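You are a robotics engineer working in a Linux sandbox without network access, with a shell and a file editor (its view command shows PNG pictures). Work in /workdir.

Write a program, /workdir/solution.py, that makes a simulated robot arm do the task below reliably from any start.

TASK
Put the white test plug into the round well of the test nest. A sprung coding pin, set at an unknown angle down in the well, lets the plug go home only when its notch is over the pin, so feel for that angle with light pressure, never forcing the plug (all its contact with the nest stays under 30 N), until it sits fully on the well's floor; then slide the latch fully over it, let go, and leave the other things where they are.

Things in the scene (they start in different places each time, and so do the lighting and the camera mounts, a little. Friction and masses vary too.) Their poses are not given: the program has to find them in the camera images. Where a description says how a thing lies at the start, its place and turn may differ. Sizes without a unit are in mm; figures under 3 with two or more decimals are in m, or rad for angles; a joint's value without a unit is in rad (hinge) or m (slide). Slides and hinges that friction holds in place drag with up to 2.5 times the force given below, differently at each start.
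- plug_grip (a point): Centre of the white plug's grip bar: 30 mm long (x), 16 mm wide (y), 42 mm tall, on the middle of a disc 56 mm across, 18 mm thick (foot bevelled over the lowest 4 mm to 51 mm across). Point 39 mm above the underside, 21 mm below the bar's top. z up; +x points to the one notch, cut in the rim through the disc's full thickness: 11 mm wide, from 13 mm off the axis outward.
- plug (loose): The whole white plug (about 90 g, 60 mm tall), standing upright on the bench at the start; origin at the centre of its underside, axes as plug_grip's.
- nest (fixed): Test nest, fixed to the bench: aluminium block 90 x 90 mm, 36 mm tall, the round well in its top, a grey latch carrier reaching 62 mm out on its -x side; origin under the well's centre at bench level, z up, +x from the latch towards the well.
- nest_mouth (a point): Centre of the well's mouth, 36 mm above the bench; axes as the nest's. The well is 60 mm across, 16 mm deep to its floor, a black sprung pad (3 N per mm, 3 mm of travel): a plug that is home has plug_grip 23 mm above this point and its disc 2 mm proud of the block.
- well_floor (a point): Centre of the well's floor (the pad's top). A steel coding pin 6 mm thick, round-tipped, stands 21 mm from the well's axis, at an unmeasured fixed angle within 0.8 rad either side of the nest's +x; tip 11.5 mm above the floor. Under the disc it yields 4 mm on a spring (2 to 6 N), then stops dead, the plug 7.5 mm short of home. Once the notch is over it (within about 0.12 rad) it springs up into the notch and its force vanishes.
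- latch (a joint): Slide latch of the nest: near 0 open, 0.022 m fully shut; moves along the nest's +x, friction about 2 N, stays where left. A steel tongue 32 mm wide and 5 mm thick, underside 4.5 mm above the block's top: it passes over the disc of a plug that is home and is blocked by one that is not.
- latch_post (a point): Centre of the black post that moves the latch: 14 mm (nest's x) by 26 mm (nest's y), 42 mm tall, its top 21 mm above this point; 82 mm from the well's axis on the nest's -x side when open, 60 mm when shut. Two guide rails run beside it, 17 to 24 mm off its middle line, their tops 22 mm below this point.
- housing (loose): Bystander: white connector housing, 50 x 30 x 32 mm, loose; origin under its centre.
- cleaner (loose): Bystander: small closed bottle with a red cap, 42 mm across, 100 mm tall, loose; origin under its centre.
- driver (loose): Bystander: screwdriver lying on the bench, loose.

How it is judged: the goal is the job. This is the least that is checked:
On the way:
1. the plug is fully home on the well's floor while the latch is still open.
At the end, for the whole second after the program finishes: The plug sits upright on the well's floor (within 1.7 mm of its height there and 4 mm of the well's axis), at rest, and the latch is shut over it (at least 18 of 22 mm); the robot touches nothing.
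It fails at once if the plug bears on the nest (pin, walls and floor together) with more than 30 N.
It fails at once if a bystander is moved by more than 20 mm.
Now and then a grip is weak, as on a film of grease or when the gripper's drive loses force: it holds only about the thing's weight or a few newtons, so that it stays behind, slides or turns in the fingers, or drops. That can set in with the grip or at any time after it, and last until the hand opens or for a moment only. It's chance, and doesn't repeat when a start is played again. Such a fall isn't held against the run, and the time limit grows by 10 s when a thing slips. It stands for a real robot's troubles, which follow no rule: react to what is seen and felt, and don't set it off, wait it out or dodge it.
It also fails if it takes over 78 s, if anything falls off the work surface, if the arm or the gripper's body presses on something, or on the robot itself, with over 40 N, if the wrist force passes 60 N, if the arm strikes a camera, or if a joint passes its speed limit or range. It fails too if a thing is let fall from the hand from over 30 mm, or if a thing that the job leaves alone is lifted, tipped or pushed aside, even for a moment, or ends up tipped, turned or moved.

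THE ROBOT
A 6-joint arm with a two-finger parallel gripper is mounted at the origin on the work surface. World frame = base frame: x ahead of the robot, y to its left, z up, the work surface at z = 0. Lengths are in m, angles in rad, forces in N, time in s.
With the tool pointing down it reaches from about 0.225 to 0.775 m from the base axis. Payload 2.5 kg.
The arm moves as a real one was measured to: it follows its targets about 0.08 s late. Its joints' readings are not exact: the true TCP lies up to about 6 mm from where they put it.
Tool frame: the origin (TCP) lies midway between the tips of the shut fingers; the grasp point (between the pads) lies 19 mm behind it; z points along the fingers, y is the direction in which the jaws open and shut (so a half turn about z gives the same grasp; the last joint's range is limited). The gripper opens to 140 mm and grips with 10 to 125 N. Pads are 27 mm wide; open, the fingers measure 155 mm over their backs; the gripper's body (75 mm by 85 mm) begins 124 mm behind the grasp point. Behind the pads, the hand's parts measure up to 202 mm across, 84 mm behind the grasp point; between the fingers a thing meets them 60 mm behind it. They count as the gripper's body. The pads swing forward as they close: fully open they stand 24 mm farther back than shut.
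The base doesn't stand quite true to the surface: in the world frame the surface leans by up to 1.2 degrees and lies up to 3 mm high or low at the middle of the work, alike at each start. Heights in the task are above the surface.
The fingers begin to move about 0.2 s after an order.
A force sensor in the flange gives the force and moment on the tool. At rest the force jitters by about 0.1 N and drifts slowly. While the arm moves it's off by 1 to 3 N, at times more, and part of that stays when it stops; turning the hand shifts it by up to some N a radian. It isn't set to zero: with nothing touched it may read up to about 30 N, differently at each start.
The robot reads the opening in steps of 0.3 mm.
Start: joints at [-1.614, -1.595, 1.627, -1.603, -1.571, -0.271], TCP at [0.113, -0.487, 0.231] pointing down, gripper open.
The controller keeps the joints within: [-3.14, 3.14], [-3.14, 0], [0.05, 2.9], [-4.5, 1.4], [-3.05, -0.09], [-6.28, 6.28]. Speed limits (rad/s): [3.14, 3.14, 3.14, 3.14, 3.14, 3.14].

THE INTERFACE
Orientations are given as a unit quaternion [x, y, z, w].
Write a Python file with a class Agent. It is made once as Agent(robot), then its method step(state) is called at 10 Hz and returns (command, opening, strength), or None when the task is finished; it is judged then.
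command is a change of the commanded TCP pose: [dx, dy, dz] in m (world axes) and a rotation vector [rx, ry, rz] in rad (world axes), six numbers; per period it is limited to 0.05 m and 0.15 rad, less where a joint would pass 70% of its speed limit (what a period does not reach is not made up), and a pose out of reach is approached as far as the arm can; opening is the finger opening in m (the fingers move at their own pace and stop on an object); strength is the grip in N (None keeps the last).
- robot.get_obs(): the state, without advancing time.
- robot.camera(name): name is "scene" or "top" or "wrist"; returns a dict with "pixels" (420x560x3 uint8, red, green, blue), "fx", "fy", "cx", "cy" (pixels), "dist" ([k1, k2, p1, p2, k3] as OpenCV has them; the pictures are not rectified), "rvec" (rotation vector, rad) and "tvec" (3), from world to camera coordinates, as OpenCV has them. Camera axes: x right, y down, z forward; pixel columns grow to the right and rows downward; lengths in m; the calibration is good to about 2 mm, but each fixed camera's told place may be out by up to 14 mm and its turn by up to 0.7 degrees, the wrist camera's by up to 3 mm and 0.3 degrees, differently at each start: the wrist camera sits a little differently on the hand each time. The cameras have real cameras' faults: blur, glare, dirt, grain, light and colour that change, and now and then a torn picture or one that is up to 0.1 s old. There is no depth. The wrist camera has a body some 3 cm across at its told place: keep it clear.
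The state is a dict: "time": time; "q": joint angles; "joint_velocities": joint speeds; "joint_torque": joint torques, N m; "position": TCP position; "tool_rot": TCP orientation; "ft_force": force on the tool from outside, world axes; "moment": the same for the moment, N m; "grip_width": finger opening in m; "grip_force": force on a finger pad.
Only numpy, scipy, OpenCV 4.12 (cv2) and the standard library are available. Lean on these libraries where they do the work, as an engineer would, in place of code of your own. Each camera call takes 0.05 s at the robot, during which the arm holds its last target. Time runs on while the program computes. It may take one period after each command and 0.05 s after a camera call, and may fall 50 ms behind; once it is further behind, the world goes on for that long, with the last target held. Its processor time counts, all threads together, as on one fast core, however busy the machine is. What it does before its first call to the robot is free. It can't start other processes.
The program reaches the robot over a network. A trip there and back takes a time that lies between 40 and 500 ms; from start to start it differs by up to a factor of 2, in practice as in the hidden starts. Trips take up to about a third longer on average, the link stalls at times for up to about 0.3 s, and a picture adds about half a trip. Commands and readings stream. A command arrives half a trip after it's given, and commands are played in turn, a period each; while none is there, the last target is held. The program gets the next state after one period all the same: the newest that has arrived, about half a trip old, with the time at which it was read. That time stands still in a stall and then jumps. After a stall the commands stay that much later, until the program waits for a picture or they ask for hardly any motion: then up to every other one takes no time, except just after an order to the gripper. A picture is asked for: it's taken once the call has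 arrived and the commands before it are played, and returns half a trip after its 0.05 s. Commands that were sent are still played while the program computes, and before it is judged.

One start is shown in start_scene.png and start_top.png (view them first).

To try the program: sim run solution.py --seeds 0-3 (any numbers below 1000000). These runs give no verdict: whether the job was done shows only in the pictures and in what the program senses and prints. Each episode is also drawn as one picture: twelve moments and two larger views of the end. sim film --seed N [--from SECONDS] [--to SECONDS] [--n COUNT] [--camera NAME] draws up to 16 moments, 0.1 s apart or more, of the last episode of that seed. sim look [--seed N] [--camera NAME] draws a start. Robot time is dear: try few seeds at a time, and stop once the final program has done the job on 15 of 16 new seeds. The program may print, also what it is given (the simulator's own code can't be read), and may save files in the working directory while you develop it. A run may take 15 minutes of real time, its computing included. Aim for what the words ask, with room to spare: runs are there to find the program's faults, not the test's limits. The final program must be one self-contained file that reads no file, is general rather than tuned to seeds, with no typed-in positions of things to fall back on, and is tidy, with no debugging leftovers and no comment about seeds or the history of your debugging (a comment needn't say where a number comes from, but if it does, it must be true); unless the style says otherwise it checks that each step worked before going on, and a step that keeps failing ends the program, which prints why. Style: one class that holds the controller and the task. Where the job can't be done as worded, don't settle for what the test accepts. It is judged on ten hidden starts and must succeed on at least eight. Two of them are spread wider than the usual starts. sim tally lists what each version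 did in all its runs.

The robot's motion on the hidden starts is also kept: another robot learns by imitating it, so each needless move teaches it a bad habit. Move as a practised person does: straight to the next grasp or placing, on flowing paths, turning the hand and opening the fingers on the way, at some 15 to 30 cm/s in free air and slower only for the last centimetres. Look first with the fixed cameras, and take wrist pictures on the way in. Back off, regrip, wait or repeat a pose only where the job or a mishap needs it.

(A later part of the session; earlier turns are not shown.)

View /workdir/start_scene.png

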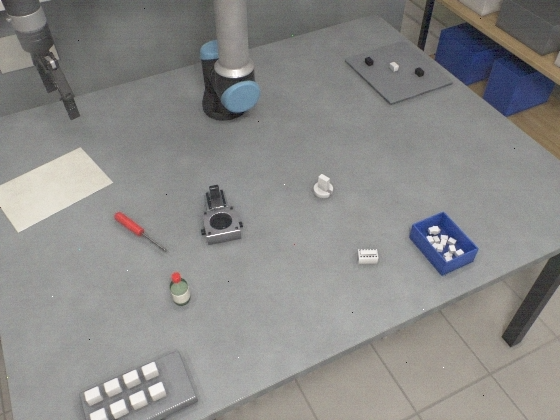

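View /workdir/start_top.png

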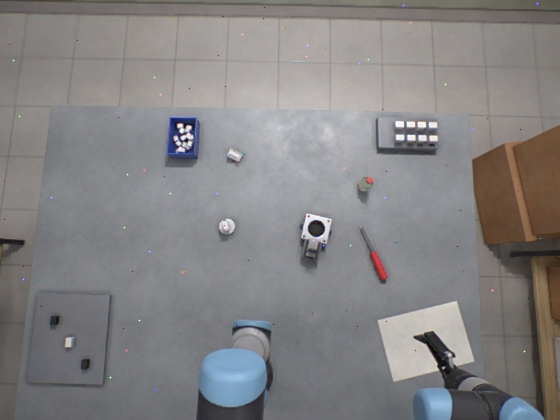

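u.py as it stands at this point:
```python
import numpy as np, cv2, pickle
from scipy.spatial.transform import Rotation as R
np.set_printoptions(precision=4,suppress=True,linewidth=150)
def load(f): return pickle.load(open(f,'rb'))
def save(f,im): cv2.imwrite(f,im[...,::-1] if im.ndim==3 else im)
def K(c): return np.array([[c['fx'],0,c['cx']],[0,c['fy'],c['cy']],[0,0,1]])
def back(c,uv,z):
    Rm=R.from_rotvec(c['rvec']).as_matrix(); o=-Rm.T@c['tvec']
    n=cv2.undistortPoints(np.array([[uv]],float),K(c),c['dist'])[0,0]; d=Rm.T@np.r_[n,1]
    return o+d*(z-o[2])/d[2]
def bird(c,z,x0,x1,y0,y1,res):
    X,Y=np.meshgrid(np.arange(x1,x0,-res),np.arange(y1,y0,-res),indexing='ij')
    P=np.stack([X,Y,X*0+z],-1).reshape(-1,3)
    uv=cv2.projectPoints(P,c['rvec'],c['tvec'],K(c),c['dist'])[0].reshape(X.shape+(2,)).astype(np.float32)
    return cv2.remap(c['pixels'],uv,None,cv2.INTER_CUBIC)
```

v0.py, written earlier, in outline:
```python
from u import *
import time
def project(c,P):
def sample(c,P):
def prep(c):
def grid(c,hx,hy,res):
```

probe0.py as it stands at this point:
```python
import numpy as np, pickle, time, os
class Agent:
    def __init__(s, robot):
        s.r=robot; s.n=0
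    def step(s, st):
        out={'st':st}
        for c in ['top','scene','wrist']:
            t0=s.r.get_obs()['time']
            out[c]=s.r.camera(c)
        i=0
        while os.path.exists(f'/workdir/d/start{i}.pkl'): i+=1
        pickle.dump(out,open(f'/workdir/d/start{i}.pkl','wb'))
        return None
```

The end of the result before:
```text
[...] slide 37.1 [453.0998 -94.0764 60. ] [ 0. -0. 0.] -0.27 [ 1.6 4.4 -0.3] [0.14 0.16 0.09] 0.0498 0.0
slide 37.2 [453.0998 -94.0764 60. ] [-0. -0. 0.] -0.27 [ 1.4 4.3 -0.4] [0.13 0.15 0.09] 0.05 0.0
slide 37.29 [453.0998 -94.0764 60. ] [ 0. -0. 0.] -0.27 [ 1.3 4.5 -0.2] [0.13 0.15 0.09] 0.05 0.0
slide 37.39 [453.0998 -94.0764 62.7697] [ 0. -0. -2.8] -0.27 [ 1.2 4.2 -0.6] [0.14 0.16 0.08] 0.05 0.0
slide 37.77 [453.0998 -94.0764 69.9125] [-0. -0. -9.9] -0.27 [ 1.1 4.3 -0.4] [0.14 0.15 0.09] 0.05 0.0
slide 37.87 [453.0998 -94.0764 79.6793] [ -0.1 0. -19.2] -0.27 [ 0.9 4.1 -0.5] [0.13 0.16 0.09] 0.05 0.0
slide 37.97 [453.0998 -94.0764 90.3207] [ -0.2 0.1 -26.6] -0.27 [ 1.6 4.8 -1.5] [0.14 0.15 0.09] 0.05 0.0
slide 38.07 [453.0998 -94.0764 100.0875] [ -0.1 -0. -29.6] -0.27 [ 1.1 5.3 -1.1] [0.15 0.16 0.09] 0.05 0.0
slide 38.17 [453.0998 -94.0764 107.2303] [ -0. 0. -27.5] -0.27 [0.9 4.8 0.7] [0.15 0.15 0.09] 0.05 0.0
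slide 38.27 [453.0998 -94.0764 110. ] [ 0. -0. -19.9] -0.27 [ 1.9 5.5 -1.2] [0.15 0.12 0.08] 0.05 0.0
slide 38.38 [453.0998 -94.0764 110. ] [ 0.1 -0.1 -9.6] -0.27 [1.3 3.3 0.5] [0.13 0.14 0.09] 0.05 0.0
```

```bash
cd /workdir; python3 -c "
from u import *
log,pics=load('d/p2.pkl')
ims=[pics[i][0]['pixels'] for i in (1,3,4,6,7,8,9,10,11,12)]; ims+=[ims[0]*0]*2
save('a.png',np.vstack([np.hstack(ims[i:i+3]) for i in range(0,12,3)]))"
```

View /workdir/a.png

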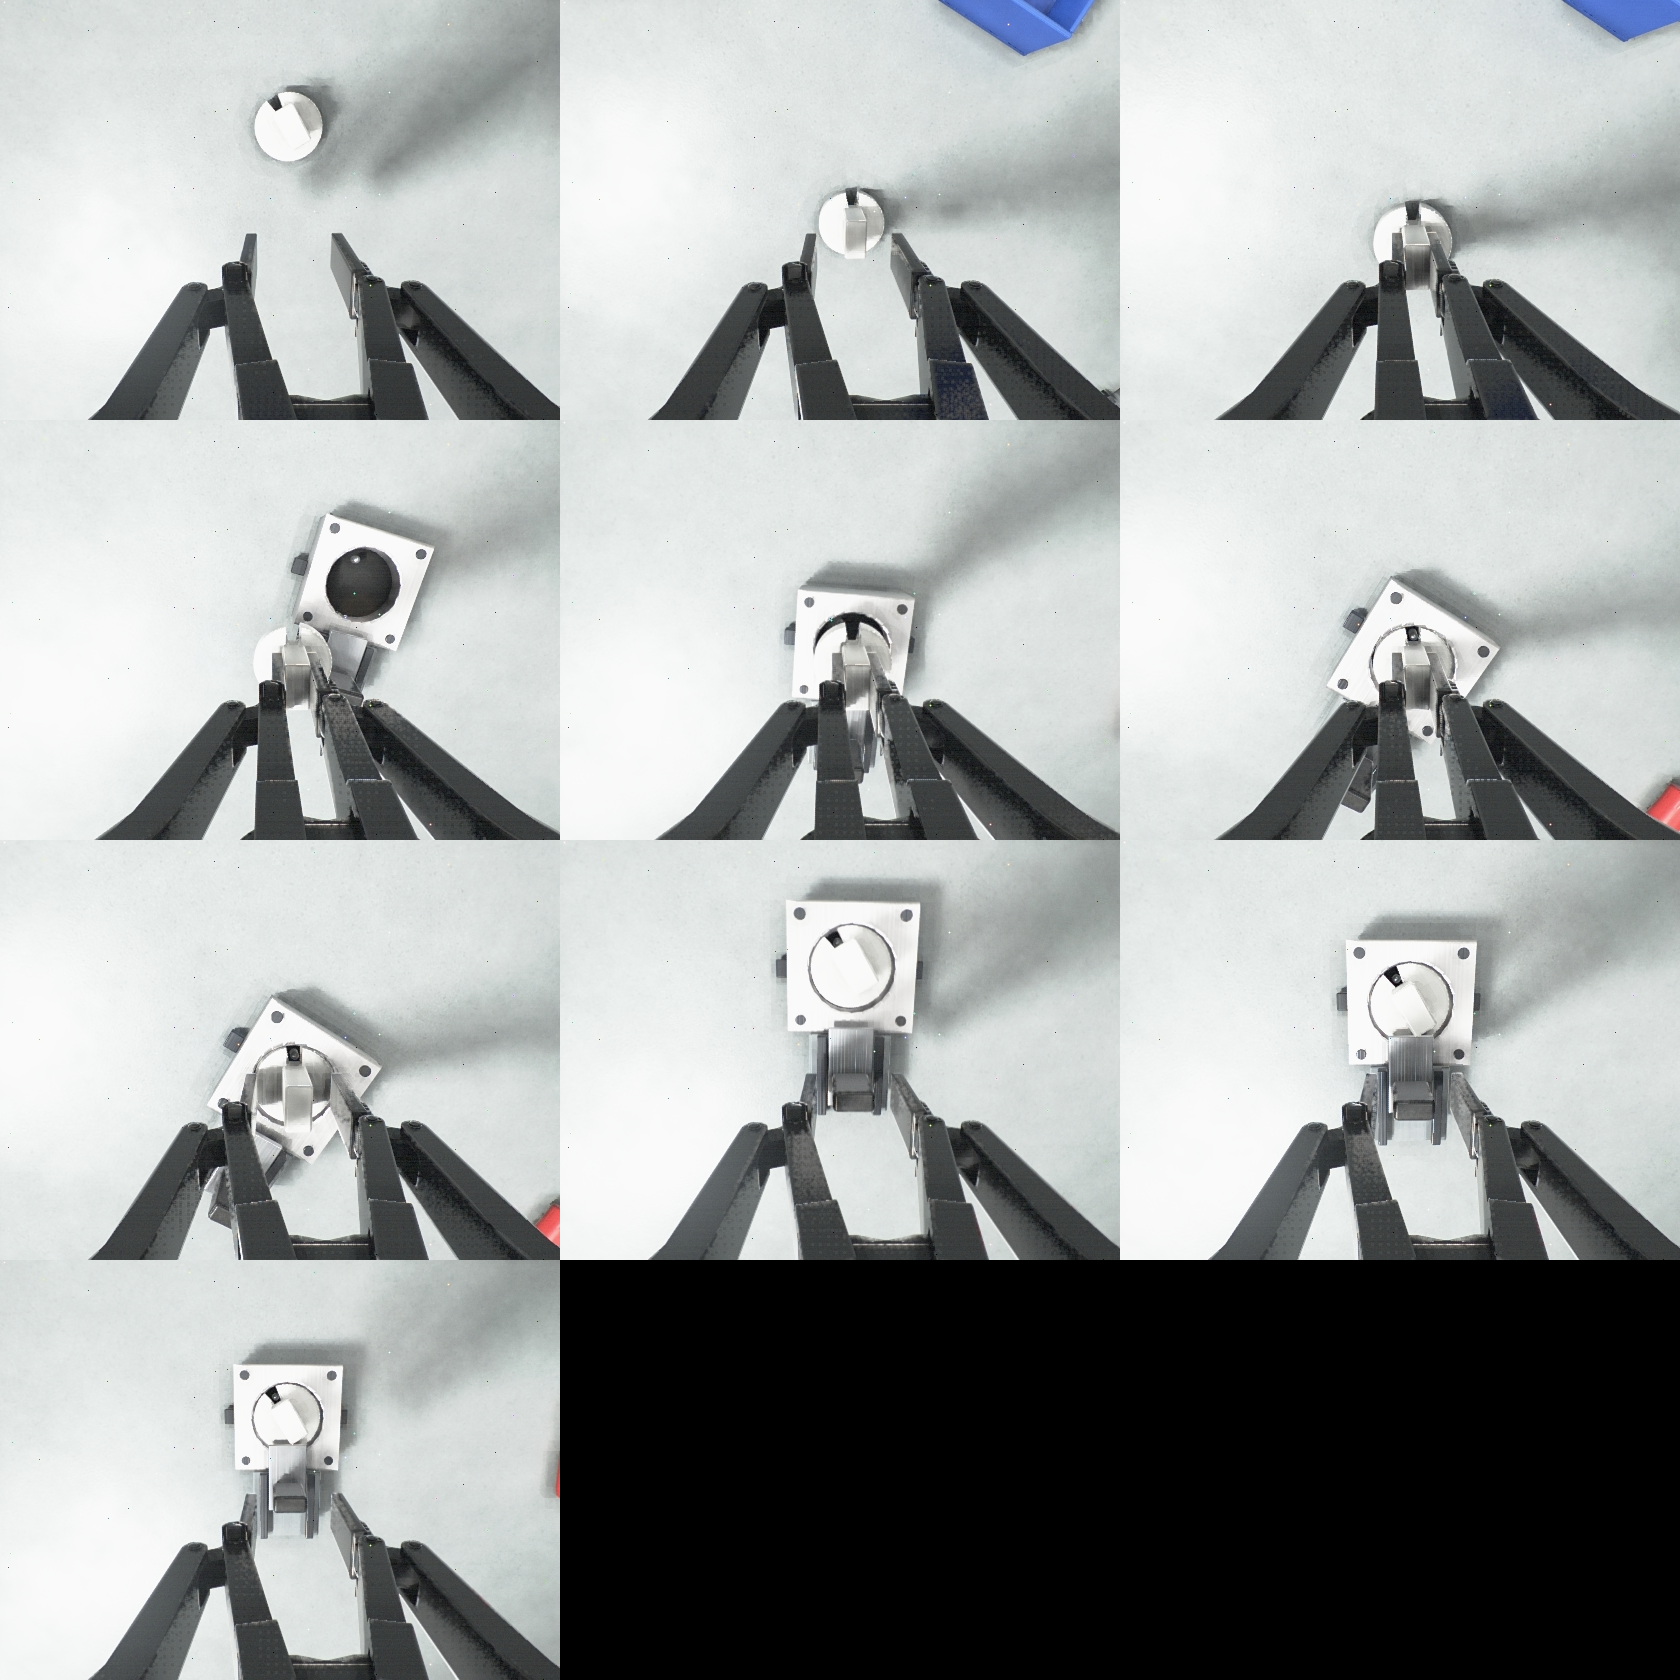

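```bash
cd /workdir; cat > t2.py <<'E'
from v0 import *
from scipy.ndimage import gaussian_filter1d
def edges(c,P,N,span,sg):
    s=np.arange(-span,span+1e-6,.0002); v=sample(c,P[:,None]+N[:,None]*s[None,:,None])
    g=sg*gaussian_filter1d(v,3,axis=1,order=1); return s[g.argmax(1)]
o=[]
for i in range(24):
    d=load(f'd/start{i}.pkl'); c=prep(d['wrist']); Rt=R.from_quat(d['st']['tool_rot']).as_matrix(); p=d['st']['position']
    r=[]
    for sg in (1,-1):
        P=np.array([[x,sg*.07,-.024] for x in np.linspace(-.007,.007,8)]); s=np.median(edges(c,p+P@Rt.T,np.tile(-sg*Rt[:,1],(8,1)),.007,1)); r.append(-sg*s)
        P=np.array([[.0135,sg*y-sg*s,-.024] for y in np.linspace(.0715,.075,5)]); r.append(np.median(edges(c,p+P@Rt.T,np.tile(Rt[:,0],(5,1)),.007,1)))
    o.append(r)
o=np.array(o)*1e3; print(o.T.round(1)); print(o.mean(0),o.std(0))
res=.003
for i in range(24):
    d=load(f'd/start{i}.pkl'); out=[]
    for k in ('top','scene'):
        c=prep(d[k]); G=grid([.53,0,.036],.3,.54,res); S=-ring(sample(c,G),10); w=G[np.unravel_index(S.argmax(),S.shape)]
        G=grid(w,.006,.006,.001); G=grid(w,.045,.045,.001); S=-ring(cv2.GaussianBlur(sample(c,G),(0,0),1),30)[39:52,39:52]; w=G[39:52,39:52][np.unravel_index(S.argmax(),S.shape)]
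        ys=np.arange(-45,45)*np.pi/180
        def pol(r,a): return sample(c,w+r*np.stack([np.cos(a),np.sin(a),0*a],-1))
        a=ys[:,None]+np.pi/4+np.arange(4)*np.pi/2
        sc=(pol(.051,a+.12)/3+pol(.051,a-.12)/3+pol(.042,a)/3-pol(.051,a)).mean(1); y=ys[sc.argmax()]
        q=[]
        for j in range(4):
            Rz=R.from_euler('z',y+j*np.pi/2).as_matrix(); v=sample(c,w+grid([-.078,0,0],.026,.03,.002)@Rz.T); q.append(np.abs(np.diff(v,axis=1)).mean())
        out.append(f'{y:.2f} {sc.max():.0f} {np.round(q,1)}')
    print(i,*out)
log,pics=load('d/p2.pkl')
z=lambda i,x,y,w:cv2.resize(pics[i][0]['pixels'][y-w:y+w,x-w:x+w],(800,800),interpolation=cv2.INTER_CUBIC)
save('a.png',np.vstack([np.hstack([z(7,293,220,70),z(6,310,200,80)]),np.hstack([z(1,295,240,70),z(10,293,150,90)])]))
E
python3 t2.py
```

View /workdir/a.png

```text
[[ 2.  -0.8  1.2  2.   1.8  0.4  3.   0.4  0.9  2.6 -1.6  2.1  1.3  3.7  2.2 -0.8  1.4  1.5  2.4 -0.6  1.6  2.   1.4  3. ]
 [-1.6 -1.4  2.2 -2.6 -0.4  1.2 -1.2 -1.2 -0.6 -0.  -1.  -2.6 -0.2 -0.6 -1.6 -0.6 -2.8  0.8 -2.8 -1.2 -0.4  0.6 -0.4 -2. ]
 [ 0.7 -1.8  1.4  1.2 -0.   0.7  0.3 -0.8 -0.6  1.6 -1.2  1.8 -0.6  1.8  0.8 -3.  -0.4 -0.6 -0.2 -1.2 -0.2  0.6  1.2  0.2]
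 [-2.4 -1.8  2.6 -2.  -0.6  0.8 -1.6 -1.  -0.8 -0.2 -1.6 -2.2 -0.  -0.4 -1.6 -0.8 -2.4  1.  -2.8 -0.6 -0.8  0.6 -1.  -1.8]]
[ 1.3792 -0.85    0.0708 -0.8917] [1.2949 1.244  1.1717 1.2396]
0 -0.28 41 [8.6 0.9 0.8 0.6] -0.30 70 [10.3  1.8  2.6  1.5]
1 0.68 53 [5.9 2.6 2.5 1.8] -0.21 59 [5.7 2.9 3.  2. ]
2 0.28 45 [5.4 2.  1.1 1.9] -0.14 66 [10.9  2.7  3.4  2. ]
3 -0.26 29 [8.1 1.7 1.2 2.1] 0.17 38 [5.5 2.5 2.3 0.6]
4 0.05 37 [7.5 1.3 0.5 1.1] 0.05 38 [8.  1.5 0.8 0.4]
5 0.12 54 [6.1 1.2 1.7 1.9] -0.68 59 [7.3 2.1 3.7 3. ]
6 0.65 37 [4.1 2.5 2.7 3.1] -0.07 68 [12.4  2.   1.7  1.2]
7 0.63 45 [5.5 1.3 2.8 2.2] 0.17 42 [12.5  2.3  1.3  0.5]
8 0.26 45 [6.4 1.9 1.4 1.6] -0.17 62 [8.1 1.  0.8 0.4]
9 0.58 48 [8.5 3.9 2.7 3.4] 0.21 49 [8.9 1.9 1.4 0.6]
10 0.21 48 [5.6 2.8 1.8 1.8] -0.21 102 [10.6  1.   1.1  0.9]
11 0.40 33 [2.9 1.3 3.9 2.2] -0.28 71 [10.8  0.8  0.9  0.8]
12 -0.21 40 [9.7 1.2 0.6 1.3] -0.19 88 [8.6 1.4 0.5 1.1]
13 -0.17 37 [7.1 1.5 1.3 1.5] -0.16 48 [9.6 1.4 1.2 0.6]
14 0.61 40 [5.6 1.4 1.4 2.7] 0.23 46 [10.5  3.6  2.6  2.2]
15 -0.70 55 [6.  1.9 1.2 2.2] -0.26 57 [8.4 1.  0.6 0.5]
16 -0.47 47 [6.6 4.2 1.6 3.2] -0.07 54 [6.1 2.1 0.8 0.8]
17 0.30 40 [5.  1.6 1.  1.7] -0.07 73 [11.   1.6  1.5  0.7]
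18 0.58 39 [3.9 2.1 2.3 3.9] -0.63 64 [5.4 1.6 2.2 1.8]
19 -0.66 47 [5.  1.5 1.  2. ] -0.26 56 [9.3 1.2 0.9 1. ]
20 0.42 36 [4.3 2.  2.4 1.8] 0.00 32 [8.8 1.  1.  0.6]
21 -0.26 36 [7.8 1.2 0.5 0.9] -0.24 60 [5.2 0.6 0.5 0.5]
22 0.52 48 [5.  1.8 1.2 2.3] 0.09 85 [10.6  1.3  0.7  0.5]
23 -0.65 54 [5.  2.3 1.5 1.7] -0.23 69 [8.4 1.5 0.7 1. ]
```

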